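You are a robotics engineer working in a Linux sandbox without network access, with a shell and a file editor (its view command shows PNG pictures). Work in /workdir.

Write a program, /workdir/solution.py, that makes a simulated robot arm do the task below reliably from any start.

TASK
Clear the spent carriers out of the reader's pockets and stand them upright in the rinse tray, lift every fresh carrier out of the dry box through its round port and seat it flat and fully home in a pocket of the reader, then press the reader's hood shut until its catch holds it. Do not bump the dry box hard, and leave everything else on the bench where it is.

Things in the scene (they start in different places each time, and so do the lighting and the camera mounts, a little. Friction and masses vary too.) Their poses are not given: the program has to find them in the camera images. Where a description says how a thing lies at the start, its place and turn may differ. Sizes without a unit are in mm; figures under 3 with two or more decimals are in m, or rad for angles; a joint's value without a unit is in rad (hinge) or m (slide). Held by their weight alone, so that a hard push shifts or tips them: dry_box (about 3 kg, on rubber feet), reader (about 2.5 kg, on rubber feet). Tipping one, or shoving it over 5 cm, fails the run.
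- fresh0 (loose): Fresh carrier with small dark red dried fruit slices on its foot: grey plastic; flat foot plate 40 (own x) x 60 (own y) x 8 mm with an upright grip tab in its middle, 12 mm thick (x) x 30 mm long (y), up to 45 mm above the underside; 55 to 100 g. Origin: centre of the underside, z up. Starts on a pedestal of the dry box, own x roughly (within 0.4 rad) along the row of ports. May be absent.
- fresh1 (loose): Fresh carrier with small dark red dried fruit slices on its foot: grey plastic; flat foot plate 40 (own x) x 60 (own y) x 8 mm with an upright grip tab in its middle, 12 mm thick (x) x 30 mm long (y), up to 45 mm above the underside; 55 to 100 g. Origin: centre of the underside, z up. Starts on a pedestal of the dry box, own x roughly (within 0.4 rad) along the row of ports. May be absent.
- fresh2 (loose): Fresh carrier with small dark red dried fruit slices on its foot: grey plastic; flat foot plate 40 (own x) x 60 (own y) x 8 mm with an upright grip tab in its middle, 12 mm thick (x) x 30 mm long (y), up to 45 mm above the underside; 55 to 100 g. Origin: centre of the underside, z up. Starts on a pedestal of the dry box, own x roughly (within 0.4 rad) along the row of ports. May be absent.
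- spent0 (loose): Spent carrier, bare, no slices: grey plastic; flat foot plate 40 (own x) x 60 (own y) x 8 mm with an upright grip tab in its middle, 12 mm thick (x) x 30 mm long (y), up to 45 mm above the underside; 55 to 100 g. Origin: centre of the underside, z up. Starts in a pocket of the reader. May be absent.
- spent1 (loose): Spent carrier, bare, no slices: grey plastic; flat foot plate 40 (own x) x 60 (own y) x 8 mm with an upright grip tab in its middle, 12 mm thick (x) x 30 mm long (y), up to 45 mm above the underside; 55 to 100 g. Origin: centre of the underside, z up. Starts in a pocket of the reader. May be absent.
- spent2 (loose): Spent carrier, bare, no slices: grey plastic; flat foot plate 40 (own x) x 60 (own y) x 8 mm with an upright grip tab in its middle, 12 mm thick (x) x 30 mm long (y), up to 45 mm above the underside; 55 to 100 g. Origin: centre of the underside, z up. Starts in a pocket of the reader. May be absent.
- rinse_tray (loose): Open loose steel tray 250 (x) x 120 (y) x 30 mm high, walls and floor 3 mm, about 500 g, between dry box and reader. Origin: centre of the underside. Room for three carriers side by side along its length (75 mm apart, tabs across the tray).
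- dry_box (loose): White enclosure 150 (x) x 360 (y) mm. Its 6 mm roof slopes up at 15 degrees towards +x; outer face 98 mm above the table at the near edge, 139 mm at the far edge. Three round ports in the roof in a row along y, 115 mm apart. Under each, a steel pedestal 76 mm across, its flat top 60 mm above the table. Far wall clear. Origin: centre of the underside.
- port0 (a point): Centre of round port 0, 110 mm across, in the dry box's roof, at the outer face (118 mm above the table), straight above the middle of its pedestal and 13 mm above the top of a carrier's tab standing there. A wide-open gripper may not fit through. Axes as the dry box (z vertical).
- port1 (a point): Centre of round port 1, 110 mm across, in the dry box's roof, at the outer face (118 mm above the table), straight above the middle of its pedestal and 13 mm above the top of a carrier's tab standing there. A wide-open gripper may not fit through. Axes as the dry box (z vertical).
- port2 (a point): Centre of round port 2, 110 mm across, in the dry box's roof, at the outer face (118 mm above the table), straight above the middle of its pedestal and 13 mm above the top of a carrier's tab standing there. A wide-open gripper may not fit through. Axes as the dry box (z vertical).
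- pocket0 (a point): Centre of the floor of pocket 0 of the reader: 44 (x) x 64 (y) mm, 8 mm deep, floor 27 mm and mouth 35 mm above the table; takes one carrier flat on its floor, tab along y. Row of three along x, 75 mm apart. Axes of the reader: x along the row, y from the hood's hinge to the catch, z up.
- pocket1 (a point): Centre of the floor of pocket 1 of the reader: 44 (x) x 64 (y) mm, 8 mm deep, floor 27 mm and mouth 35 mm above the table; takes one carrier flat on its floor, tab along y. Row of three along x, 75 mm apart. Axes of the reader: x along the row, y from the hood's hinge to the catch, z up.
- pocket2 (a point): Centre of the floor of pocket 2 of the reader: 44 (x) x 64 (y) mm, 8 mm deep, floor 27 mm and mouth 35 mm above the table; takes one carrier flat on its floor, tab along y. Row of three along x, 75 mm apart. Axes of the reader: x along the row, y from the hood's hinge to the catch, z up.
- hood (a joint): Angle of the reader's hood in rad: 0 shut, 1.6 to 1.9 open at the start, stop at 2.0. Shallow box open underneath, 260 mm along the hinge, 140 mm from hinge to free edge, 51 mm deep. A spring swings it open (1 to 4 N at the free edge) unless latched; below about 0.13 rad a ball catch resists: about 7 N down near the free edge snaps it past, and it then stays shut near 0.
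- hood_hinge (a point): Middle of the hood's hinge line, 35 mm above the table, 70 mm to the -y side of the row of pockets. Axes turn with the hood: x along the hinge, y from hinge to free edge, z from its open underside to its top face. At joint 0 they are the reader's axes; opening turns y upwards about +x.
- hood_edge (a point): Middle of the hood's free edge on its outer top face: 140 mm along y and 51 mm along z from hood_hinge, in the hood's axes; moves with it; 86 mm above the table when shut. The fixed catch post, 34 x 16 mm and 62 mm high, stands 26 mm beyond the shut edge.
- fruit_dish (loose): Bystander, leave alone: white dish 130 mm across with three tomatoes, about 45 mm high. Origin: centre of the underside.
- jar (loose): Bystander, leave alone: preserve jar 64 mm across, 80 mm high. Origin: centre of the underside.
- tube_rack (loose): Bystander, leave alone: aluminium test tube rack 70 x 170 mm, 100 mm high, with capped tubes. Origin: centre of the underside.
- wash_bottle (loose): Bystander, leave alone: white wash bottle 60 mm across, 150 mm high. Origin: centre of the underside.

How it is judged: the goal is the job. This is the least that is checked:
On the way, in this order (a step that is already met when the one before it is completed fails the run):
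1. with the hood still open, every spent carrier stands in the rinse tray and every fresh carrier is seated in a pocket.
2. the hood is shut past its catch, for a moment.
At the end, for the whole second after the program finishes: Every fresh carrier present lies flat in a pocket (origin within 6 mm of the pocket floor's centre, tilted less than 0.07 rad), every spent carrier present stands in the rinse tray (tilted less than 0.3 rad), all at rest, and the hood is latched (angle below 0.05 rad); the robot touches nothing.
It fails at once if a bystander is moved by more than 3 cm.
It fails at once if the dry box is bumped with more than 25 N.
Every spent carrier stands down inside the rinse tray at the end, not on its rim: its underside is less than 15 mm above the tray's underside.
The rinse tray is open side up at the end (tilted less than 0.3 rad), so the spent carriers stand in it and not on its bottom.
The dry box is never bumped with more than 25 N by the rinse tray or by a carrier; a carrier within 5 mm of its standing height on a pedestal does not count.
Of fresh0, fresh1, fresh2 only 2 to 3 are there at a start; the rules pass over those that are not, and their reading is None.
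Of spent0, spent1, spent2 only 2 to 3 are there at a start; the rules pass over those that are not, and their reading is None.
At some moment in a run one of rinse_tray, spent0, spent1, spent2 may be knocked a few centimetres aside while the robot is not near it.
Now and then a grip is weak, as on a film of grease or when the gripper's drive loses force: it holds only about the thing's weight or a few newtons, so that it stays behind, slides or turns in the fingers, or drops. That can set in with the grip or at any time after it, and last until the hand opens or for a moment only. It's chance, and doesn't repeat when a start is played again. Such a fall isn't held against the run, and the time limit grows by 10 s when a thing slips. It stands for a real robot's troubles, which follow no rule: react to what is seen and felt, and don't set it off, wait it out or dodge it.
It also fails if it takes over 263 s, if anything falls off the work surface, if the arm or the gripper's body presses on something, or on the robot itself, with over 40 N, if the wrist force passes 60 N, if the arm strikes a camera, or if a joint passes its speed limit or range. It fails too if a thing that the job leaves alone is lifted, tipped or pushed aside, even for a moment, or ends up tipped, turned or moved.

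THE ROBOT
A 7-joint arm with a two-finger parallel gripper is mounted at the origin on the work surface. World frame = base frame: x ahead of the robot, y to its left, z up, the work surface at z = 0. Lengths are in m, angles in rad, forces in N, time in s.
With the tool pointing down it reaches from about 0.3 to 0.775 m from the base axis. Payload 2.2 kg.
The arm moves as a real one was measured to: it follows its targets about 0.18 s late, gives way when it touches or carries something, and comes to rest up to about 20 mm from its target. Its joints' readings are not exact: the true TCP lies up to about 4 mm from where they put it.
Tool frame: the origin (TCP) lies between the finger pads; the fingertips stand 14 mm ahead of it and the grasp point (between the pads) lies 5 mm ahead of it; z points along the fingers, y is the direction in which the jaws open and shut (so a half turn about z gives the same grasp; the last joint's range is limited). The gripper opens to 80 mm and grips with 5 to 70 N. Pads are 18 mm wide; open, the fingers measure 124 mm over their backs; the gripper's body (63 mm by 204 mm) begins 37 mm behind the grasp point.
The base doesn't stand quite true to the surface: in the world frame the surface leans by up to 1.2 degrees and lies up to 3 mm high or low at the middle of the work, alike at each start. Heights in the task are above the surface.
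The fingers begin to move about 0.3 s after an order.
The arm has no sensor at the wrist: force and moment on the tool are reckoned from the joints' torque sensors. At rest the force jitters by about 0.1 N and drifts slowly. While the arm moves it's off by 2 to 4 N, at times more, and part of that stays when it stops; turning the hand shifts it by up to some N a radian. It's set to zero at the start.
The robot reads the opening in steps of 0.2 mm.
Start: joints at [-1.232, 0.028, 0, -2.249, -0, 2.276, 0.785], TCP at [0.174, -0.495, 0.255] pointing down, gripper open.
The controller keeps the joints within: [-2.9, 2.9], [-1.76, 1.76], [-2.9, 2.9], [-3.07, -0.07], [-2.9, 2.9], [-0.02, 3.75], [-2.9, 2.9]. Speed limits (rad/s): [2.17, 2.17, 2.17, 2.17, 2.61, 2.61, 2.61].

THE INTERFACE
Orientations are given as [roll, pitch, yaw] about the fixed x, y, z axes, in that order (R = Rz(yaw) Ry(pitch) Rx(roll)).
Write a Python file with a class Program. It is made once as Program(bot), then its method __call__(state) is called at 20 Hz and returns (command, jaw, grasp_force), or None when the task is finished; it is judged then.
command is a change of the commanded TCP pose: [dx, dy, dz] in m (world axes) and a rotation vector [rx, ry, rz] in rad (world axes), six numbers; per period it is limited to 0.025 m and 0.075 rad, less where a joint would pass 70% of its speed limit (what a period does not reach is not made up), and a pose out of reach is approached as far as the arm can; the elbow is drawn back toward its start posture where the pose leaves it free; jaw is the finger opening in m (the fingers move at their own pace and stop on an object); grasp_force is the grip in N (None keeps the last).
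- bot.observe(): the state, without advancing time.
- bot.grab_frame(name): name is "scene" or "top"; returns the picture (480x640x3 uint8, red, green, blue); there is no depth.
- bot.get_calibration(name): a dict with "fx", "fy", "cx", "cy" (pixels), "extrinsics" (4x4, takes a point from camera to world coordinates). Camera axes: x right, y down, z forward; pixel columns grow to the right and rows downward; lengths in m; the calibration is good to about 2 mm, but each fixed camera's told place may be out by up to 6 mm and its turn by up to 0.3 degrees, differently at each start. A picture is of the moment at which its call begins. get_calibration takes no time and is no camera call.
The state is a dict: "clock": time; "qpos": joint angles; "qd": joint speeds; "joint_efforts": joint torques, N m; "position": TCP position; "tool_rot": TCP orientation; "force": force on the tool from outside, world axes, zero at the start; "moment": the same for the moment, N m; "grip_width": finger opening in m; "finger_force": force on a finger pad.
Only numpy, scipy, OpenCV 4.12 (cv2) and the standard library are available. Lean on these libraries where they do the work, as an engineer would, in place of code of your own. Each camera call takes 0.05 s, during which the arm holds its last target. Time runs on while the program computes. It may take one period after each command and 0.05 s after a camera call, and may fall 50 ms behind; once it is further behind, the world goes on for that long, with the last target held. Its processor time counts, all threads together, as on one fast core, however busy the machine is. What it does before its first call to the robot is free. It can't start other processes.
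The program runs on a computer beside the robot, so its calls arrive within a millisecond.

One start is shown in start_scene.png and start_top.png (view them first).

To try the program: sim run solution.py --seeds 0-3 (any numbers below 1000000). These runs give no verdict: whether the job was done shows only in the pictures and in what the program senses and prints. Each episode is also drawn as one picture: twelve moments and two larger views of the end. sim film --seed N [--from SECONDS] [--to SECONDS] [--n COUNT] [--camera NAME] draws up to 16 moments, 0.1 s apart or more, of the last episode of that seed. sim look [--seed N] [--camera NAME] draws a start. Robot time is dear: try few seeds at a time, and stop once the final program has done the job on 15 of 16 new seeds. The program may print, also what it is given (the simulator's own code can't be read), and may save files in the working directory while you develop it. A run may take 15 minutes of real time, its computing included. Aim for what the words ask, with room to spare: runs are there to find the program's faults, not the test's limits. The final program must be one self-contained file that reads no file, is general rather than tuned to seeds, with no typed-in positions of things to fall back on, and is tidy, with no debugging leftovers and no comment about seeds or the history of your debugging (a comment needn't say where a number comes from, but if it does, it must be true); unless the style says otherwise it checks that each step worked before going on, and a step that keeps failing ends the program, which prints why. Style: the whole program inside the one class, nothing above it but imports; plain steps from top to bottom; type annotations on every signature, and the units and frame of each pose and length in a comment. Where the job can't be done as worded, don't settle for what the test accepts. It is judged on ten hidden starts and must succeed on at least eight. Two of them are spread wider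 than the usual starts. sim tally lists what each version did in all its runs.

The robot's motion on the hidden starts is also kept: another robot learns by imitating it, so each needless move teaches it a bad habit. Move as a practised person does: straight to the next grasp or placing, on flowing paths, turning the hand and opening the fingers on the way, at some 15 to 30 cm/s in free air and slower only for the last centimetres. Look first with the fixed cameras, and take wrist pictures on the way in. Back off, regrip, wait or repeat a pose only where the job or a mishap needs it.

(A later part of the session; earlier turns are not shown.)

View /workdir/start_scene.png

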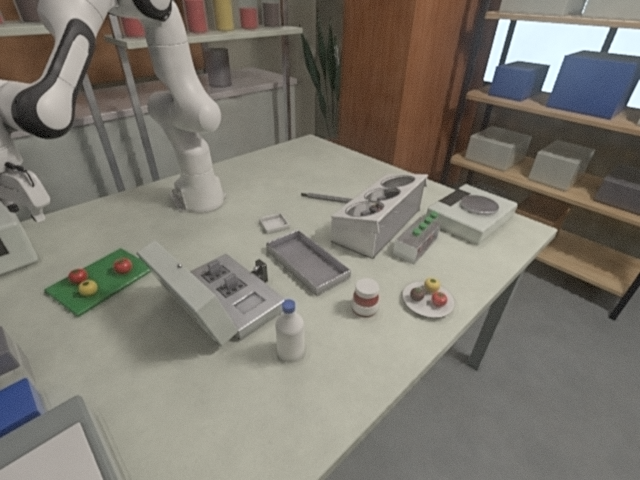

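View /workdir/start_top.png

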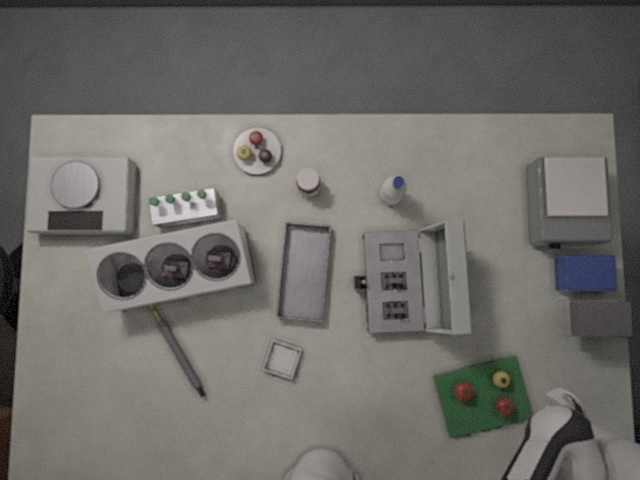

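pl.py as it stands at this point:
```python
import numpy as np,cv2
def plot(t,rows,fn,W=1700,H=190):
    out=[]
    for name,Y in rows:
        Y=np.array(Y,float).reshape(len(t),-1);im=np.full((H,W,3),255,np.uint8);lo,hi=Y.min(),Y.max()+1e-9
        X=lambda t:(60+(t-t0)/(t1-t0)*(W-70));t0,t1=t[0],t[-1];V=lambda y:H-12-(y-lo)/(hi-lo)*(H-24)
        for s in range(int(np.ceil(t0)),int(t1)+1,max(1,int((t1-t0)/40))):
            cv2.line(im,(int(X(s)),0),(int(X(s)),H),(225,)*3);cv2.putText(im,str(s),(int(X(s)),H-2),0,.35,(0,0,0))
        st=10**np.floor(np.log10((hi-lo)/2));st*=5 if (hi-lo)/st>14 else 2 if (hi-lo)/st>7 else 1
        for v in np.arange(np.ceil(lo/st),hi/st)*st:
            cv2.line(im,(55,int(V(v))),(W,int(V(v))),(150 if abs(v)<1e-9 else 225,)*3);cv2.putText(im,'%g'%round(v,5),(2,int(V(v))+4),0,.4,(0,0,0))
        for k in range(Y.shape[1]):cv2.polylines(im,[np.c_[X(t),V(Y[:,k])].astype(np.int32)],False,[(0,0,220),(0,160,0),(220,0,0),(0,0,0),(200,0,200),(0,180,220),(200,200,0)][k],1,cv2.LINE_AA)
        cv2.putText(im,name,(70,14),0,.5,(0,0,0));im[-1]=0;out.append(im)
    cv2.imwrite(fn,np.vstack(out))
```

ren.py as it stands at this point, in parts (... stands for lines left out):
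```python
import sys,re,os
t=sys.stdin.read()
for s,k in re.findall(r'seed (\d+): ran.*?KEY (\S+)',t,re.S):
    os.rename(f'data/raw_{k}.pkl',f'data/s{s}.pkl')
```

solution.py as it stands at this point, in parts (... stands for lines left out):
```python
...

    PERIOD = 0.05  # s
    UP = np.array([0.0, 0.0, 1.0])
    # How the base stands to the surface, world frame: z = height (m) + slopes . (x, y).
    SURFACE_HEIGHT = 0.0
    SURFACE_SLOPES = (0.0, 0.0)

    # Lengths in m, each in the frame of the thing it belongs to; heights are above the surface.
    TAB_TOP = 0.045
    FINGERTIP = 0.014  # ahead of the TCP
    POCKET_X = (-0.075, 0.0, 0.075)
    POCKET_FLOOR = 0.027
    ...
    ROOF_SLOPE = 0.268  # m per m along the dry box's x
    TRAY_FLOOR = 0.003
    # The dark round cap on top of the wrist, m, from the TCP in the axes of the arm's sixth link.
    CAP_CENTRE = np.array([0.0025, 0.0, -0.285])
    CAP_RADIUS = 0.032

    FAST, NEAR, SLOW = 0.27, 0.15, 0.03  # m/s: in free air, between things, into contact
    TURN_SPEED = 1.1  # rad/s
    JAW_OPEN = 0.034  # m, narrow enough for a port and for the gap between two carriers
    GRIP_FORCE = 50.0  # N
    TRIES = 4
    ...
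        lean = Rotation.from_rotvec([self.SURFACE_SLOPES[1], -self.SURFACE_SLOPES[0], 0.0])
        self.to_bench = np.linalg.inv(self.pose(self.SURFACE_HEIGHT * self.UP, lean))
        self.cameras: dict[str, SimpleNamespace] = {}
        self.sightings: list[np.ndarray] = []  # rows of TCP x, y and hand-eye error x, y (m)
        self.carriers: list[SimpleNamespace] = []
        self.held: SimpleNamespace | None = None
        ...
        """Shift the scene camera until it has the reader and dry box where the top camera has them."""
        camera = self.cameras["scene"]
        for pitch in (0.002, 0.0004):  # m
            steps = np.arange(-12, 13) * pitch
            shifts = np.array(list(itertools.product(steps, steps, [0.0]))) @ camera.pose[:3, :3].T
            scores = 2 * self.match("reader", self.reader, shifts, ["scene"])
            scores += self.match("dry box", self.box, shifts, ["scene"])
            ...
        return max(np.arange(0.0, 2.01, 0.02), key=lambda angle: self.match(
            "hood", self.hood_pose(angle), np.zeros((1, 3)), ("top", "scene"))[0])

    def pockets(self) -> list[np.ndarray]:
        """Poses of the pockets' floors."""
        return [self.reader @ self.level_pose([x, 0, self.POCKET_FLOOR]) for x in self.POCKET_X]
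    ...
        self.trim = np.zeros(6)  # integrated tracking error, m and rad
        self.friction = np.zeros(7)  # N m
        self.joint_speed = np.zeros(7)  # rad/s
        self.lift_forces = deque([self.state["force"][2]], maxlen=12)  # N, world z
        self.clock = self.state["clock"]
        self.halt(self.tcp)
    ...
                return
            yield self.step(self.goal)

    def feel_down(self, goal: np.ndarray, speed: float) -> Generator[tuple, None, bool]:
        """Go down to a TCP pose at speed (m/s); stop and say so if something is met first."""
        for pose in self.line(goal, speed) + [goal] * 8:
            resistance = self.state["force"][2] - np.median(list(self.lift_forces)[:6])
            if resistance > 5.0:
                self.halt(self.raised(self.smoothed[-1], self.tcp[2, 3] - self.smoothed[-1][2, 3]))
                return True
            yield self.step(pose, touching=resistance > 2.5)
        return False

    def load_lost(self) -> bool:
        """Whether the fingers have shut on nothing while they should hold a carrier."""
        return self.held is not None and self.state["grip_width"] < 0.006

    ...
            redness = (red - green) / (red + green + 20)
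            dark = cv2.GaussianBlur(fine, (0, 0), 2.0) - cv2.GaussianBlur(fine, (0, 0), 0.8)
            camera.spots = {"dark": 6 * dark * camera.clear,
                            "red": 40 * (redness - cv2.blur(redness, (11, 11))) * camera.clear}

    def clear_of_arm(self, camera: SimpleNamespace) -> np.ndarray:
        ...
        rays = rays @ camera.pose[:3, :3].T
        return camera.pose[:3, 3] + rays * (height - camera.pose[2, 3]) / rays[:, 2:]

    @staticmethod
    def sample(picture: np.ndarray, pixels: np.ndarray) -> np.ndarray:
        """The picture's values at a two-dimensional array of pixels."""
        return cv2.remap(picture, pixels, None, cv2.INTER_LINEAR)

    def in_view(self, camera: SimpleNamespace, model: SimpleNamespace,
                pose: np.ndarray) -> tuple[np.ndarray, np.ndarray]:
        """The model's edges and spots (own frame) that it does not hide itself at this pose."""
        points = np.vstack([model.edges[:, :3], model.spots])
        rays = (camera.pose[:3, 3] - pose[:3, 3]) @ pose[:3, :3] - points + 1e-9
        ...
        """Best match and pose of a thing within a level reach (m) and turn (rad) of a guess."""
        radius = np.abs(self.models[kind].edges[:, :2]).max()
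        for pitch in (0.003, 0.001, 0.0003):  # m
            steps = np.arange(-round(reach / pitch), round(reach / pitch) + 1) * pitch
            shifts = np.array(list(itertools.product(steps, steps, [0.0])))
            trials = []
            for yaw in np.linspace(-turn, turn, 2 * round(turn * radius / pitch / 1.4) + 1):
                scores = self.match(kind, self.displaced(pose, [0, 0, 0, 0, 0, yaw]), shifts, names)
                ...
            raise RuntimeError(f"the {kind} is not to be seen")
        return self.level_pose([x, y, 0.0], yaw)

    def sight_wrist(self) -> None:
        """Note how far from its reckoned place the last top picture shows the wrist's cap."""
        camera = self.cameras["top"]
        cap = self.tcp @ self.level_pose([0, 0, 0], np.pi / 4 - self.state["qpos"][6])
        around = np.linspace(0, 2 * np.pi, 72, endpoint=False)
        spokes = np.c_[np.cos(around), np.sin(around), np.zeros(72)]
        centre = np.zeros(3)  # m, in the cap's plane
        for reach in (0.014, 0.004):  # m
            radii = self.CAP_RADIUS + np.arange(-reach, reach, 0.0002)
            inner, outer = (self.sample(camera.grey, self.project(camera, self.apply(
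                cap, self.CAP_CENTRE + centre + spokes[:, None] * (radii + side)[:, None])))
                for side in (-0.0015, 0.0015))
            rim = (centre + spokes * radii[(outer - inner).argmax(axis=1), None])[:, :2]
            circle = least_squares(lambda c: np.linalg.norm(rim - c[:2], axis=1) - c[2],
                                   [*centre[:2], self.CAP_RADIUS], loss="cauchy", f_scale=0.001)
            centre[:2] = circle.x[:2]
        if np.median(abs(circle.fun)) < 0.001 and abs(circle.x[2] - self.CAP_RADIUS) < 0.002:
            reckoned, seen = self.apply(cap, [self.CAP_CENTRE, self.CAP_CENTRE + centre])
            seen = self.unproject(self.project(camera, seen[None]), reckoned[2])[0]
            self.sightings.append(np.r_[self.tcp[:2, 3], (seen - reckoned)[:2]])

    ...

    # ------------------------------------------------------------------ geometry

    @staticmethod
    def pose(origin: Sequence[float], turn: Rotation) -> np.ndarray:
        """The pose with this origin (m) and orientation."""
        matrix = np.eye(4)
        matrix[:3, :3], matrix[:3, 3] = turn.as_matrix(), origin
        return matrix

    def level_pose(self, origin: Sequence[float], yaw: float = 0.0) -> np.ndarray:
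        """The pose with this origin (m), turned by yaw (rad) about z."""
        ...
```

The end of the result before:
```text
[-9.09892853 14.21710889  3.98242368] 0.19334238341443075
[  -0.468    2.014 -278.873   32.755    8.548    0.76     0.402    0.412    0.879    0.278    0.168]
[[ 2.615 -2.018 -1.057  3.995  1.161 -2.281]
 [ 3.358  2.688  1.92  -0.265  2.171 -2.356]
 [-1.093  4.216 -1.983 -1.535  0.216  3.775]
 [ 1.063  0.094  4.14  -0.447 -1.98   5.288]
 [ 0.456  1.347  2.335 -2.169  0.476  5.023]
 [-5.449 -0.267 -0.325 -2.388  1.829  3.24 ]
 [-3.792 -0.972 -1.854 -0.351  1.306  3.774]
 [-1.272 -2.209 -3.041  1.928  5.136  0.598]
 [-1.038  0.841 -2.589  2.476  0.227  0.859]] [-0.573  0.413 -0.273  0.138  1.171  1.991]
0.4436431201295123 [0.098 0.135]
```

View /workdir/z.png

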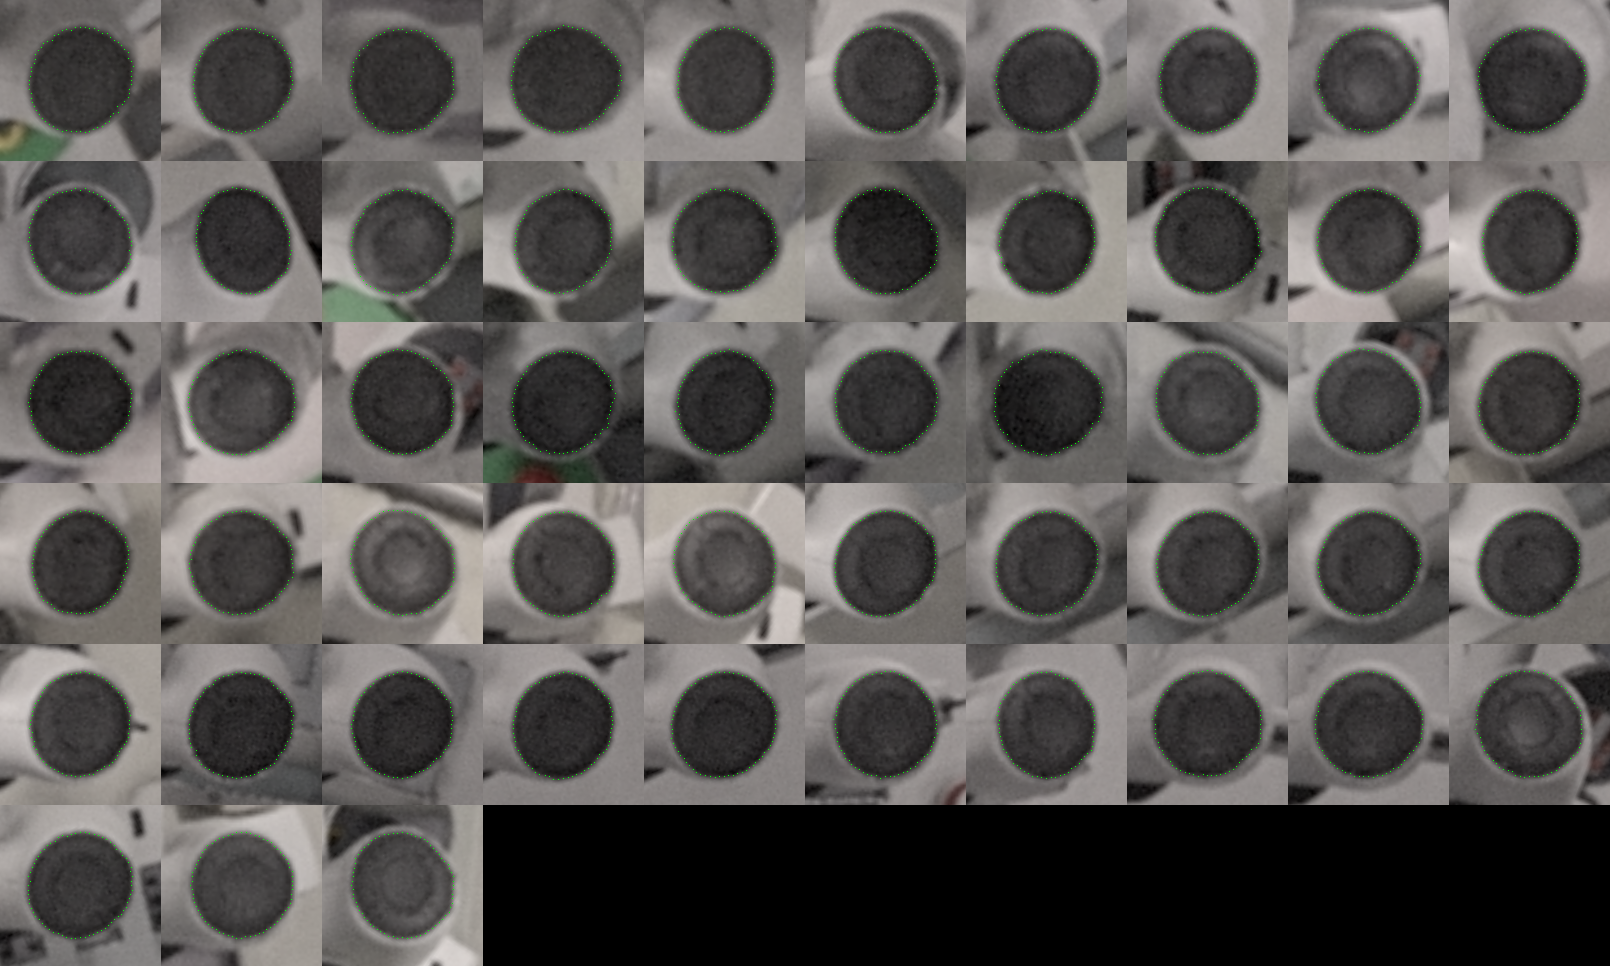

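```bash
cd /workdir; cat > ed.py <<'E'
import glob,re
def sub(a,b):
    n=0
    for f in glob.glob('/workdir/src/*.py'):
        s=open(f).read()
        if a in s: n+=s.count(a);open(f,'w').write(s.replace(a,b))
    assert n==1,(n,a)
def meth(name,new):
    for f in glob.glob('/workdir/src/*.py'):
        s=open(f).read();m=re.search(r'^    def %s\(.*?(?=^    def |^    @|^    # ---|\Z)'%name,s,re.S|re.M)
        if m: open(f,'w').write(s[:m.start()]+(new.strip('\n')+'\n\n' if new else '')+s[m.end():]);return
    raise KeyError(name)
E
python3 - <<'E'
from ed import *
sub('''    # How the base stands to the surface, world frame: z = height (m) + slopes . (x, y).
    SURFACE_HEIGHT = 0.0
    SURFACE_SLOPES = (0.0, 0.0)''','''    # How the base stands to the surface, measured by touch: world z = height (m) + slopes . (x, y).
    SURFACE_HEIGHT = -0.0091
    SURFACE_SLOPES = (0.0142, 0.0040)''')
sub('''np.array([0.0025, 0.0, -0.285])
    CAP_RADIUS = 0.032''','''np.array([0.0, 0.001, -0.279])
    CAP_RADIUS = 0.0328
    CAP_SLOPE = 0.26  # m per m along that link's x''')
sub("JAW_OPEN = 0.034","JAW_OPEN = 0.028");sub("TURN_SPEED = 1.1","TURN_SPEED = 1.25")
sub("    FINGERTIP = 0.014","    GRIP_HEIGHT = 0.043  # of the TCP above a held carrier's underside\n    FINGERTIP = 0.014")
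sub('"red": 40 *','"red": 60 *')
meth('sight_wrist','''
    def sight_wrist(self) -> None:
        """Note how far from its reckoned place the last top picture shows the wrist's cap."""
        camera = self.cameras["top"]
        link = self.tcp @ self.level_pose([0, 0, 0], np.pi / 4 - self.state["qpos"][6])
        cap = link @ self.level_pose(self.CAP_CENTRE)
        around = np.linspace(0, 2 * np.pi, 72, endpoint=False)
        spokes = np.c_[np.cos(around), np.sin(around), self.CAP_SLOPE * np.cos(around)]
        rings = [self.apply(cap, spokes * (self.CAP_RADIUS + side)) for side in (-0.0015, 0.0015)]
        shift = np.zeros(3)  # m
        for reach, pitch in ((0.018, 0.0015), (0.0016, 0.0002)):
            shifts = shift + self.grid(reach, pitch)
            inner, outer = (self.sample(camera.grey, self.project(camera, ring + shifts[:, None]))
                            for ring in rings)
            contrast = (outer - inner).mean(axis=1)
            shift = shifts[contrast.argmax()]
        if contrast.max() > 0.2:
            self.sightings.append((cap[:3, 3], shift[:2]))
''')
meth('hand_eye','''
    def for_arm(self, pose: np.ndarray) -> np.ndarray:
        """A pose as the top camera has it, moved to where the arm's joints have it.

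        The error in the camera's place and turn is estimated from the sightings of the wrist.
        """

        def sensitivity(point: np.ndarray) -> np.ndarray:
            ray = point - self.cameras["top"].pose[:3, 3]
            likely_errors = np.hstack([0.003 * np.eye(3), 0.0025 * np.cross(ray, np.eye(3))])
            return np.c_[np.eye(2), -ray[:2] / ray[2]] @ likely_errors

        if not self.sightings:
            return pose
        rows = np.vstack([sensitivity(point) for point, _ in self.sightings])
        shifts = np.concatenate([shift for _, shift in self.sightings])
        error = np.linalg.solve(rows.T @ rows + 0.0005**2 * np.eye(6), rows.T @ shifts)
        return self.level_pose([*-sensitivity(pose[:3, 3]) @ error, 0.0]) @ pose
''')
sub("list[np.ndarray] = []  # rows of TCP x, y and hand-eye error x, y (m)","list[tuple] = []  # reckoned centre of the cap, level shift to where seen (m)")
sub('''            steps = np.arange(-round(reach / pitch), round(reach / pitch) + 1) * pitch
            shifts = np.array(list(itertools.product(steps, steps, [0.0])))
''','''            shifts = self.grid(reach, pitch)
''')
sub('''            steps = np.arange(-12, 13) * pitch
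            shifts = np.array(list(itertools.product(steps, steps, [0.0]))) @''','''            shifts = self.grid(12 * pitch, pitch) @''')
sub('''    @staticmethod
    def within(''','''    @staticmethod
    def grid(reach: float, pitch: float) -> np.ndarray:
        """Level shifts (m) on a square grid about zero, out to reach (m) in steps of pitch (m)."""
        count = round(reach / pitch)
        return np.mgrid[-count:count + 1, -count:count + 1, :1].reshape(3, -1).T * pitch

    @staticmethod
    def within(''')
sub("maxlen=12)","maxlen=25)")
meth('feel_down','''
    def feel_down(self, goal: np.ndarray, speed: float) -> Generator[tuple, None, bool]:
        """Go down to a TCP pose at speed (m/s); stop and say so if something is met first."""
        for pose in self.line(goal, speed) + [goal] * 6:
            resistance = self.state["force"][2] - np.median(self.lift_forces)  # N
            behind = self.tcp[2, 3] - self.smoothed[1][2, 3]  # m
            if resistance > 7.0 or (resistance > 3.0 and behind > 0.003):
                self.halt(self.raised(self.smoothed[-1], self.tcp[2, 3] - self.smoothed[-1][2, 3]))
                return True
            yield self.step(pose, touching=resistance > 3.0)
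        return False
''')
sub('''    def pockets(self)''','''    def find_carriers(self) -> None:
        """Find the spent carriers in the pockets and the fresh ones under the ports."""
        for kind, places, reach, turn in (("spent", self.pockets(), 0.003, 0.05),
                                          ("fresh", self.pedestals(), 0.018, np.pi / 2)):
            fits = [self.fit(kind, place, reach, turn, ["top"]) for place in places]
            fits.sort(key=lambda fit: -fit[0])
            if fits[1][0] < 1.8:
                raise RuntimeError(f"fewer than two {kind} carriers are to be seen")
            self.carriers += [SimpleNamespace(kind=kind, pose=pose, score=score, tries=0)
                              for score, pose in fits if score > 0.62 * fits[1][0]]

    def find_bystanders(self) -> np.ndarray:
        """Points (m) over the bottle, the tubes and the jar, known by their blue, green and red."""
        image = cv2.GaussianBlur(self.cameras["top"].image, (0, 0), 1.0)
        points = []
        for channel, seen_at, top in ((2, 0.145, 0.15), (1, 0.1, 0.1), (0, 0.04, 0.08)):  # m
            others = np.delete(image, channel, axis=2).max(axis=2)
            _, _, stats, centres = cv2.connectedComponentsWithStats(
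                np.uint8(image[..., channel] > 1.3 * others + 5))
            small = (stats[:, cv2.CC_STAT_AREA] > 8) & (stats[:, cv2.CC_STAT_AREA] < 500)
            for centre in self.unproject(centres[small], seen_at):
                points.extend([*centre[:2], top] + self.grid(0.03, 0.03))
        return np.reshape(points, (-1, 3))

    def survey(self) -> None:
        """Look again, and follow whatever has been moved and is not hidden by the arm."""
        self.look()
        self.sight_wrist()
        if self.share_in_view("tray", self.tray, "scene") > 0.8:
            self.refind_tray()
        for carrier in self.carriers:
            if carrier is not self.held and self.share_in_view(carrier.kind, carrier.pose, "top") > 0.99:
                score, pose = self.fit(carrier.kind, carrier.pose, 0.003, 0.1, ["top"])
                if score < 0.75 * carrier.score:
                    self.refind_carrier(carrier, 0.06)
                elif not self.in_box(pose):
                    carrier.score, carrier.pose = score, pose

    def share_in_view(self, kind: str, pose: np.ndarray, name: str) -> float:
        """The share of a thing at a pose that the arm did not hide from the named camera."""
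        camera = self.cameras[name]
        pixels = self.project(camera, self.apply(pose, self.models[kind].edges[None, :, :3]))
        return float(self.sample(camera.clear, pixels).mean())

    def refind_carrier(self, carrier: SimpleNamespace, reach: float) -> None:
        carrier.score, carrier.pose = self.fit(carrier.kind, carrier.pose, 0.03, np.pi / 2, ["top"])

    def pockets(self)''')
E
cat > src/1a_job.py <<'E'
    # ------------------------------------------------------------------ the job

    def run(self) -> Generator:
        """Look, move the spent carriers and then the fresh ones, check them, shut the hood."""
        self.look(frames=3)
        self.find_furniture()
        self.find_carriers()
        self.bystanders = self.find_bystanders()
        self.start_control()
        while carrier := self.next_carrier():
            carrier.tries += 1
            if carrier.tries > self.TRIES:
                raise RuntimeError(f"a {carrier.kind} carrier is not in place after {self.TRIES} tries")
            put_down = self.stand_in_tray if carrier.kind == "spent" else self.seat_in_pocket
            if not ((yield from self.pick_up(carrier)) and (yield from put_down())):
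                yield from self.look_for(carrier)
            if not self.next_carrier():
                yield from self.reach_behind_hood()
                self.survey()
        yield from self.shut_hood()

    def next_carrier(self) -> SimpleNamespace | None:
        """The nearest carrier that is not yet in place, spent ones first."""
        waiting = [c for c in self.carriers if not self.in_place(c)]
        return min(waiting, default=None, key=lambda c: (
            c.kind == "fresh", np.linalg.norm(self.within(self.tcp, c.pose))))

    def pick_up(self, carrier: SimpleNamespace) -> Generator[tuple, None, bool]:
        """Grip a carrier's tab and lift it free; say whether it is in the hand."""
        upright = grasp = self.hand_on(carrier.pose)
        if self.in_box(carrier.pose):
            # Lean the hand so that its body clears the high edge of the roof.
            lean = -0.13 * (carrier.pose[:3, 1] @ self.box[:3, 1]) * carrier.pose[:3, 1]  # rad
            grasp = self.displaced(upright, [0, 0, 0, *lean])
        yield from self.travel(self.raised(grasp, 0.032))
        if (yield from self.feel_down(grasp, 1.7 * self.SLOW)) and self.tcp[2, 3] > grasp[2, 3] + 0.006:
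            return False
        self.held = carrier
        yield from self.work_jaw(0.0)
        if not 0.010 < self.state["grip_width"] < 0.016:
            return False
        self.halt(self.tcp)
        yield from self.move(self.raised(self.goal, 0.01), 0.06, touching=True)
        if self.in_box(carrier.pose):
            middle = upright.copy()
            middle[:2, 3] = self.for_arm(self.nearest(self.pedestals(), carrier.pose))[:2, 3]
            yield from self.move(self.raised(middle, 0.035), 0.1)
        return not self.load_lost()

    def stand_in_tray(self) -> Generator[tuple, None, bool]:
        """Stand the held carrier on the tray's floor; say whether it got there."""
        place = self.free_place_in_tray()
        yield from self.lower_onto(place)
        if self.load_lost():
            return False
        yield from self.let_go(place)
        return True

    def seat_in_pocket(self) -> Generator[tuple, None, bool]:
        """Seat the held carrier in a free pocket; say whether it was felt to be home."""
        others = [c.pose for c in self.carriers if c is not self.held]
        free = [pocket for pocket in self.pockets()
                if all(np.linalg.norm(self.within(pocket, other)) > 0.04 for other in others)]
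        pocket = self.nearest(free, self.tcp)
        height = yield from self.lower_onto(pocket)
        if height > 0.004 and not self.load_lost():
            height = yield from self.seat_corner_first(pocket)
        if self.load_lost():
            return False
        yield from self.let_go(pocket)
        return height <= 0.004

    def lower_onto(self, place: np.ndarray) -> Generator[tuple, None, float]:
        """Carry the load to a carrier pose and feel down; give how far above it (m) it stopped."""
        hand = self.hand_on(place)
        yield from self.travel(self.raised(hand, 0.03))
        if not self.load_lost():
            yield from self.feel_down(self.raised(hand, -0.012), self.SLOW)
        return self.tcp[2, 3] - hand[2, 3]

    def seat_corner_first(self, pocket: np.ndarray) -> Generator[tuple, None, float]:
        """From the rim, dip one corner of the foot in, slide it into the pocket's corner, lay it flat.

        Gives how far (m) above the pocket's floor the carrier ends.
        """
        hand = self.hand_on(pocket)
        diagonal = pocket[:3, 0] + pocket[:3, 1]
        tilt = 0.13 * pocket[:3, 1] - 0.09 * pocket[:3, 0]  # rad
        swing = np.cross(tilt, self.GRIP_HEIGHT * self.UP)  # m, keeps the foot where it is
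        tilted = self.displaced(hand, [*(swing - 0.006 * diagonal), *tilt])
        height = self.tcp[2, 3] - hand[2, 3]
        yield from self.move(self.raised(self.goal, 0.006), self.SLOW)
        yield from self.move(self.raised(tilted, height + 0.012), self.SLOW)
        yield from self.hold(0.3)
        yield from self.feel_down(tilted, 0.7 * self.SLOW)
        slide = 0.02 * diagonal  # m; the arm gives way for what the walls do not allow
        yield from self.move(self.displaced(self.goal, [*slide, 0, 0, 0]), self.SLOW, touching=True)
        yield from self.hold(0.3, touching=True)
        flat = self.displaced(hand, [*(slide - 0.008 * diagonal - 0.003 * self.UP), 0, 0, 0])
        yield from self.move(flat, 0.6 * self.SLOW, touching=True)
        yield from self.hold(0.3, touching=True)
        hand[:2, 3] = self.tcp[:2, 3]
        yield from self.move(self.raised(hand, -0.008), self.SLOW, touching=True)
        yield from self.hold(0.3, touching=True)
        height = self.tcp[2, 3] - hand[2, 3]
        self.halt(self.raised(hand, height))
        return height

    def let_go(self, place: np.ndarray) -> Generator:
        """Open the fingers and note the carrier pose at which the load was left."""
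        yield from self.work_jaw(self.JAW_OPEN)
        self.held.pose, self.held = place, None

    def work_jaw(self, opening: float) -> Generator:
        """Order a finger opening (m), look round while the fingers start, wait until they stop."""
        self.jaw, ordered, first = opening, self.state["clock"], self.state["grip_width"]
        yield from self.hold(0.1, touching=True)
        self.survey()
        while self.state["clock"] < ordered + 1.5:
            width = self.state["grip_width"]
            yield self.step(self.goal, touching=True)
            if abs(width - first) > 0.002 and abs(self.state["grip_width"] - width) < 0.0003:
                return

    def look_for(self, carrier: SimpleNamespace) -> Generator:
        """After a mishap, open the hand, take it out of the cameras' way and find the carrier."""
        self.held, self.jaw = None, self.JAW_OPEN
        yield from self.hold(0.5, touching=True)
        aside = self.hand_on(self.level_pose([0.33, 0.03, 0.2]))
        yield from self.travel(aside)
        yield from self.hold(0.4)
        self.look(frames=2)
        self.refind_carrier(carrier, 0.1)
        if carrier.score < 2.3:
            raise RuntimeError("lost")

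    def reach_behind_hood(self) -> Generator:
        """Bring the fingertips down just behind the open hood's free edge."""
        behind = [*(-0.03 * self.reader[:3, 1]), 0, 0, 0]
        yield from self.travel(self.displaced(self.hand_on_hood(self.hood_angle), behind))
        yield from self.hold(0.3)

    def shut_hood(self) -> Generator:
        """Swing the hood down with the fingertips, press it past the catch, and see that it stays."""
        pressed = self.hand_on_hood(0.0)
        for angle in np.arange(self.hood_angle, 0.2, -0.055):
            yield from self.move(self.hand_on_hood(angle), self.NEAR)
        for force in (22.0, 28.0, 34.0):  # N, the most to press with
            unloaded = np.median(self.lift_forces)
            for pose in self.line(self.raised(pressed, -0.05), 0.04):
                load = self.state["force"][2] - unloaded
                if load > force or (load > force - 12 and self.tcp[2, 3] < pressed[2, 3] + 0.002):
                    break
                yield self.step(pose, touching=True)
            self.halt(self.smoothed[-1])
            yield from self.move(self.raised(pressed, 0.01), 0.1, touching=True)
            yield from self.move(self.raised(pressed, 0.05), self.NEAR)
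            yield from self.hold(0.5)
            self.look()
            if self.find_hood_angle() < 0.07:
                return
        raise RuntimeError("the hood's catch does not hold")

    # ------------------------------------------------------------------ planning

    def in_place(self, carrier: SimpleNamespace) -> bool:
        """Whether a spent carrier stands in the tray, or a fresh one lies flat in a pocket."""
        if carrier.kind == "spent":
            inside = abs(self.within(self.tray, carrier.pose)) < (0.115, 0.05, 0.01)
            return inside.all() and carrier.pose[2, 2] > np.cos(0.2)
        home = abs(self.within(self.nearest(self.pockets(), carrier.pose), carrier.pose)) < 0.004
        return home.all() and carrier.pose[2, 2] > np.cos(0.06)

    def in_box(self, pose: np.ndarray) -> bool:
        """Whether a carrier at this pose is under the dry box's roof."""
        return (abs(self.within(self.box, pose)) < (0.075, 0.18, 0.09)).all()

    def nearest(self, poses: Sequence[np.ndarray], to: np.ndarray) -> np.ndarray:
        """The one of some poses whose origin is nearest to that of another."""
        return min(poses, key=lambda pose: np.linalg.norm(self.within(pose, to)))

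    @staticmethod
    def wrist_angle(hand: np.ndarray) -> float:
        """About where the last joint stands (rad) with the TCP at a pose that points down."""
        yaw = np.arctan2(hand[1, 0] + hand[0, 1], hand[0, 0] - hand[1, 1])
        return (np.arctan2(hand[1, 3], hand[0, 3]) - yaw + 1.25 * np.pi) % (2 * np.pi) - np.pi

    def easier_half_turn(self, hand: np.ndarray) -> np.ndarray:
        """Of a TCP pose and its twin a half turn round, the one that suits the last joint."""
        twin = hand @ self.level_pose([0, 0, 0], np.pi)
        return min(hand, twin, key=lambda pose: abs(self.wrist_angle(pose) + 0.65))

    def hand_on(self, carrier_pose: np.ndarray) -> np.ndarray:
        """The TCP pose that holds a carrier at this pose by the flats of its tab."""
        grip = self.pose(self.GRIP_HEIGHT * self.UP, Rotation.from_euler("xz", [np.pi, np.pi / 2]))
        return self.easier_half_turn(self.for_arm(carrier_pose) @ grip)

    def hand_on_hood(self, angle: float) -> np.ndarray:
        """The TCP pose with the fingertips' front edges on the hood's top face at its angle (rad)."""
        touched = self.apply(self.hood_pose(angle), [0.0, 0.118, 0.051])
        hand = self.hand_on(self.reader)
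        hand[:3, 3] = touched - 0.009 * self.reader[:3, 1] + self.FINGERTIP * self.UP
        return self.for_arm(hand)

    def obstacles(self) -> np.ndarray:
        """Points (m) spread over the tops of the things on the bench."""
        things = [("dry box", self.box), ("reader", self.reader), ("tray", self.tray),
                  ("hood", self.hood_pose(self.hood_angle))]
        things += [(c.kind, c.pose) for c in self.carriers if c is not self.held]
        return np.vstack([self.bystanders,
                          *(self.apply(pose, self.models[kind].edges[:, :3]) for kind, pose in things)])

    def free_place_in_tray(self) -> np.ndarray:
        """A carrier pose in the tray that leaves room for the hand and for the carriers to come."""
        standing = [self.within(self.tray, c.pose) for c in self.carriers if c is not self.held]
        taken = tuple(x for x, y, _ in standing if abs(x) < 0.125 and abs(y) < 0.06)
        to_come = sum(c.kind == "spent" and (c is self.held or not self.in_place(c)) for c in self.carriers)
        tall = self.apply(np.linalg.inv(self.tray), self.obstacles())
        tall = tall[tall[:, 2] > 0.066]
        places = np.arange(-0.08, 0.081, 0.005)  # m along the tray
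        room = {x: np.max(abs(tall[:, :2] - (x, 0)) - (0.102, 0.032), axis=1).min() for x in places}

        def merit(row: tuple) -> float:
            spacing = min((abs(a - b) for k, a in enumerate(row) for b in row[:k] + taken), default=1.0)
            return (4 * min(spacing, 0.052) + 0.3 * min(spacing, 0.07) - 0.1 * max(map(abs, row))
                    + min(0.03, *(room[x] for x in row)))

        row = max(itertools.combinations(places, max(1, to_come)), key=merit)
        return self.tray @ self.level_pose([row[0], 0.0, self.TRAY_FLOOR])

    def travel(self, end: np.ndarray) -> Generator:
        """Rise, cross in one arch just over whatever is in the way, and come down to a TCP pose."""
        start, change = self.goal, self.difference(self.goal, end)
        if abs(change[5]) > 2.0 and change[5] * (self.wrist_angle(end) - self.wrist_angle(start)) > 0:
            change[3:] *= 1 - 2 * np.pi / np.linalg.norm(change[3:])  # the short way hits a limit
        distance = np.linalg.norm(change[:2])
        time = max(distance / self.FAST, np.linalg.norm(change[3:]) / self.TURN_SPEED)
        shares = np.linspace(0, 1, int(time / self.PERIOD) + 2)
        poses = [self.displaced(start, share * change) for share in shares]

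        points = self.obstacles()
        below, radius = (self.GRIP_HEIGHT, 0.06) if self.held else (self.FINGERTIP, 0.05)  # m
        heights = []  # m, of the TCP
        for pose in poses:
            offsets = points[:, :2] - pose[:2, 3]
            under_load = points[np.hypot(*offsets.T) < radius, 2] + below
            under_body = points[(abs(offsets @ pose[:2, :2]) < (0.05, 0.12)).all(axis=1), 2] - 0.032
            heights.append(np.max(np.r_[under_load, under_body] + 0.018, initial=pose[2, 3]))
        heights = np.max(heights - 0.6 * distance * abs(shares - shares[:, None]), axis=1)
        for first, last in itertools.combinations(range(len(shares)), 2):
            span = heights[first:last + 1]
            np.maximum(span, np.linspace(span[0], span[-1], len(span)), out=span)
        poses = [self.raised(pose, height - pose[2, 3]) for pose, height in zip(poses, heights)]

        yield from self.move(poses[0], self.NEAR)
        for pose in poses[1:]:
            if self.load_lost():
                return
            yield self.step(pose)
        if not self.sightings:
            self.look(["top"])
            self.sight_wrist()
            end = self.for_arm(end)
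            yield from self.move(self.raised(end, self.goal[2, 3] - end[2, 3]), self.FAST)
        yield from self.move(end, self.NEAR)

E
cat > dev.txt <<'E'

import pickle
np.set_printoptions(suppress=True,linewidth=170,precision=3)
Base=Program
mm=lambda v:(1e3*np.asarray(v)).round(1)
class Program(Base):
    def __init__(s,bot):
        super().__init__(bot);s.log=[];s.fr=[];s.weak=False
    def P(s,*a): print('%.1f'%s.state['clock'],*a)
    def __call__(s,st):
        try: r=super().__call__(st)
        except Exception:
            import traceback;print(traceback.format_exc());r=None
        if r is None:
            k='%.6f'%s.bot.get_calibration('top')['extrinsics'][0,3];print('KEY',k,[(c.kind,c.tries,mm(s.within(s.nearest(s.pockets(),c.pose) if c.kind=='fresh' else s.tray,c.pose)).tolist()) for c in s.carriers])
            s.look()
            pickle.dump((s.log,s.fr,{n:s.bot.get_calibration(n) for n in('top','scene')}),open(f'data/raw_{k}.pkl','wb'))
        else:
            s.log.append(dict(st,e=s.difference(s.tcp,s.smoothed[0]),trim=s.trim.copy(),p=s.tcp[:3,3]))
            w=s.held is not None and s.jaw==0 and st['finger_force']<30 and all(l['grip_width']<.0135 for l in s.log[-3:])
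            if w!=s.weak:s.P('WEAK' if w else 'firm',round(st['finger_force'],1),st['grip_width'],s.tcp[:3,3])
            s.weak=w
        return r
    def look(s,names=('top','scene'),frames=1):
        super().look(names,frames);s.fr.append((s.state,{n:np.uint8(s.cameras[n].image+.5) for n in names},[(c.kind,c.pose,c.score,c is s.held) for c in s.carriers],getattr(s,'tray',None)))
    def refind_tray(s):
        T=s.tray;super().refind_tray();d=s.difference(T,s.tray)
        if s.carriers and np.linalg.norm(d[:2])>.006:s.P('TRAY MOVED',mm(d[[0,1,5]]))
    def refind_carrier(s,c,*a):
        T,sc=c.pose,c.score;r=super().refind_carrier(c,*a);s.P('REFIND',len(s.fr)-1,c.kind,'%.2f->%.2f'%(sc,c.score),mm(c.pose[:3,3]),'up',c.pose[2,:3],mm(s.difference(T,c.pose)));return r
    def lower_onto(s,place):
        h=yield from super().lower_onto(place);s.P('down',s.held.kind,mm(h),mm(s.difference(s.hand_on(place),s.tcp)),mm(s.state['grip_width']));return h
    def seat_corner_first(s,p):
        h=yield from super().seat_corner_first(p);s.P('CORNER',mm(h),mm(s.within(s.for_arm(p),s.tcp)));return h
    def look_for(s,c,*a):
        s.P('MISHAP',c.kind,s.tcp[:3,3],s.state['grip_width']);yield from super().look_for(c,*a)
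E
cat > go.sh <<'E'
#!/bin/bash
cd /workdir; cat src/*.py > solution.py; cat solution.py dev.txt $2 > dev.py
sim run dev.py --seeds $1 | tee last.txt | grep -v -e 'printed:' -e drawn | sed 's/peaks (.*limit)://'
python3 - <<'P'
import re,os
for s,k in re.findall(r'seed (\d+): (?:(?!\nseed).)*?KEY (\S+)',open('last.txt').read(),re.S): os.rename(f'data/raw_{k}.pkl',f'data/r{s}.pkl')
P
grep drawn last.txt | tail -1
E
chmod +x go.sh; cat > plr.py <<'E'
import pickle,numpy as np,sys
from pl import plot
l=pickle.load(open(f'data/r{sys.argv[1]}.pkl','rb'))[0]
if len(sys.argv)>2:l=[x for x in l if float(sys.argv[2])<x['clock']<float(sys.argv[3])]
g=lambda k:np.array([x[k] for x in l])
plot(g('clock'),[('pos',g('p')[:,:2]),('z,v',np.c_[g('p')[:,2],np.linalg.norm(np.gradient(g('p'),g('clock'),axis=0),axis=1)]),('e',np.clip(1e3*g('e')[:,:3],-10,10)),('rot err',np.clip(g('e')[:,3:],-.03,.03)),('trim',g('trim')[:,:3]*1e3),('F',g('force')),('w',np.c_[g('grip_width')*1e3,g('finger_force')])],'p.png')
E
time ./go.sh 0-3; python3 plr.py 0
```

View /workdir/p.png

```text
seed 0: ran (57.03 s, 3.27 s of it while the program computed)
   {'wrist_N': 27.57, 'joint_speed': 0.39}
    5.6 WEAK 21.1 0.011803999999999999 [ 0.441 -0.292  0.07 ]
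    6.2 down spent 51.0 [-170.2 -201.6   51.    -3.8   -1.9  283.6] 2.3
    6.2 MISHAP spent [ 0.444 -0.297  0.097] 0.00227
    6.2 firm 0.0 0.00227 [ 0.444 -0.297  0.097]
    8.4 REFIND 3 spent 4.33->4.43 [ 443.4 -290.9   27. ] up [0. 0. 1.] [1. 0. 0. 0. 0. 0.]
    14.5 down spent -0.4 [ 0.8 -0.4 -0.4  0.5 -1.2 -1.3] 11.8
    19.0 WEAK 15.8 0.011803999999999999 [ 0.606 -0.196  0.107]
    19.1 firm 50.0 0.011576999999999999 [ 0.624 -0.176  0.108]
    20.6 down spent 5.1 [-0.3 -0.7  5.1 -1.6  0.6  0.1] 11.6
    24.1 REFIND 8 spent 4.11->3.00 [ 681.9 -123.1    3. ] up [0. 0. 1.] [ -0.3  -1.    0.    0.    0.  -33.3]
    28.7 down fresh 9.4 [ 1.4  1.7  9.4  3.7 -4.5  2.1] 12.0
    33.9 CORNER 2.5 [ 4.8 -0.6 45.5]
    43.4 down fresh 9.4 [ 1.2  1.4  9.4  4.3 -4.9 -0.5] 12.0
    48.6 CORNER 1.8 [ 2.9  0.8 44.8]
    48.7 TRAY MOVED [-39.6   3.7   4. ]
    48.7 REFIND 11 spent 3.31->3.32 [ 644.3 -117.3    3. ] up [0. 0. 1.] [ 25.3 -21.7   0.    0.    0.    0. ]
    48.7 REFIND 11 spent 3.10->2.10 [ 651.3 -101.1    3. ] up [0. 0. 1.] [-30.3  22.    0.    0.    0.   66.7]
    51.2 TRAY MOVED [-7.9  3.3  0. ]
    KEY 0.441873 [('spent', 2, [45.3, 1.1, 3.0]), ('spent', 1, [44.6, 19.1, 3.0]), ('fresh', 1, [1.3, 0.5, 0.0]), ('fresh', 1, [0.9, 0.5, 0.0])]
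seed 1: ran (55.01 s, 3.26 s of it while the program computed)
   {'wrist_N': 25.87, 'joint_speed': 0.38}
    7.8 down spent 1.5 [ 1.  -0.4  1.5  0.  -1.4  5.9] 11.6
    14.0 down spent -0.2 [ 1.3 -0.6 -0.2 -2.  -2.8  3.1] 11.8
    20.2 down spent 0.3 [ 0.1 -0.1  0.3 -0.4 -0.3  1.9] 11.8
    27.5 down fresh 7.6 [ 0.8  0.5  7.6  1.2 -3.7 -3.6] 12.3
    32.5 CORNER 0.6 [ 4.9  0.7 43.6]
    41.4 down fresh 7.4 [ 1.2  0.7  7.4  4.9 -5.8 -0.5] 11.8
    46.5 CORNER 0.6 [ 2.3 -1.9 43.6]
    46.6 REFIND 11 spent 4.16->3.99 [430.2 -54.3   3. ] up [0. 0. 1.] [ -31.    22.7    0.     0.     0.  -142.8]
    KEY 0.424105 [('spent', 1, [-68.7, -9.0, 3.0]), ('spent', 1, [-24.9, 17.6, 3.0]), ('spent', 1, [81.0, -4.6, 3.0]), ('fresh', 1, [0.3, -0.6, 0.0]), ('fresh', 1, [0.6, 0.3, 0.0])]
seed 2: ran (51.53 s, 2.98 s of it while the program computed)
   {'wrist_N': 25.66, 'joint_speed': 0.36}
    4.8 TRAY MOVED [ -1.7 -22.6   8. ]
    5.4 WEAK 22.8 0.011803999999999999 [ 0.375 -0.24   0.07 ]
    5.6 firm 50.1 0.011803999999999999 [ 0.375 -0.24   0.073]
    8.1 down spent 1.3 [ 0.2 -0.3  1.3 -3.8 -0.3 -3.9] 11.6
    15.2 down spent -0.9 [-0.1 -0.5 -0.9 -5.3  0.4  0.2] 11.8
    18.7 REFIND 6 spent 4.74->3.18 [650.6   9.4   3. ] up [0. 0. 1.] [ 1.6  0.3  0.   0.   0.  16.7]
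    23.2 down fresh 7.2 [ 0.2  0.5  7.2  1.9 -2.  -0.4] 12.0
    28.3 CORNER -0.1 [ 3.6 -0.3 42.9]
    38.1 down fresh 7.9 [ 0.6 -0.1  7.9  5.5 -7.  -7.7] 12.0
    43.1 CORNER 1.0 [ 4.7  0.4 44. ]
    KEY 0.435467 [('spent', 1, [-31.7, -2.2, 3.0]), ('spent', 1, [41.5, 0.1, 3.0]), ('fresh', 1, [1.0, 0.4, 0.0]), ('fresh', 1, [1.0, 0.8, 0.0])]
seed 3: ran (53.35 s, 3.25 s of it while the program computed)
   {'wrist_N': 25.51, 'joint_speed': 0.4}
    8.5 down spent 0.1 [ 0.7 -1.1  0.1 -6.4 -1.5  1.7] 11.6
    14.9 down spent 0.0 [ 1.4 -0.5  0.  -2.4 -2.1  0.6] 11.6
    21.4 down spent 0.4 [ 0.9 -1.3  0.4 -1.4 -1.9 -3. ] 11.6
    25.0 REFIND 8 spent 4.26->3.08 [ 666.6 -115.1    3. ] up [0. 0. 1.] [ 2.7 -3.6  0.   0.   0.  16.7]
    29.8 down fresh 8.2 [ 1.   0.8  8.2  5.  -6.7 -3.6] 11.8
    35.0 CORNER 0.8 [ 1.7  0.7 43.8]
    35.1 REFIND 9 spent 3.33->3.58 [ 581.9 -108.7    3. ] up [0. 0. 1.] [ -14.7   16.     0.     0.     0.  -335.6]
    40.2 WEAK 20.1 0.011803999999999999 [0.467 0.358 0.105]
    45.0 down fresh 3.3 [ 1.4  0.1  3.3  3.4 -9.2  0.8] 11.8
    45.0 firm 50.0 0.011803999999999999 [ 0.453 -0.34   0.073]
    KEY 0.448485 [('spent', 1, [-68.6, 6.4, 3.0]), ('spent', 1, [73.6, 2.8, 3.0]), ('spent', 1, [-9.9, 21.3, 3.0]), ('fresh', 1, [-1.5, -1.0, 0.0]), ('fresh', 1, [1.3, -0.0, 0.0])]
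4 run
seed 3 drawn, picture: /workdir/pics/film_34_3.png

real	0m55.088s
user	0m0.043s
sys	0m0.021s
```

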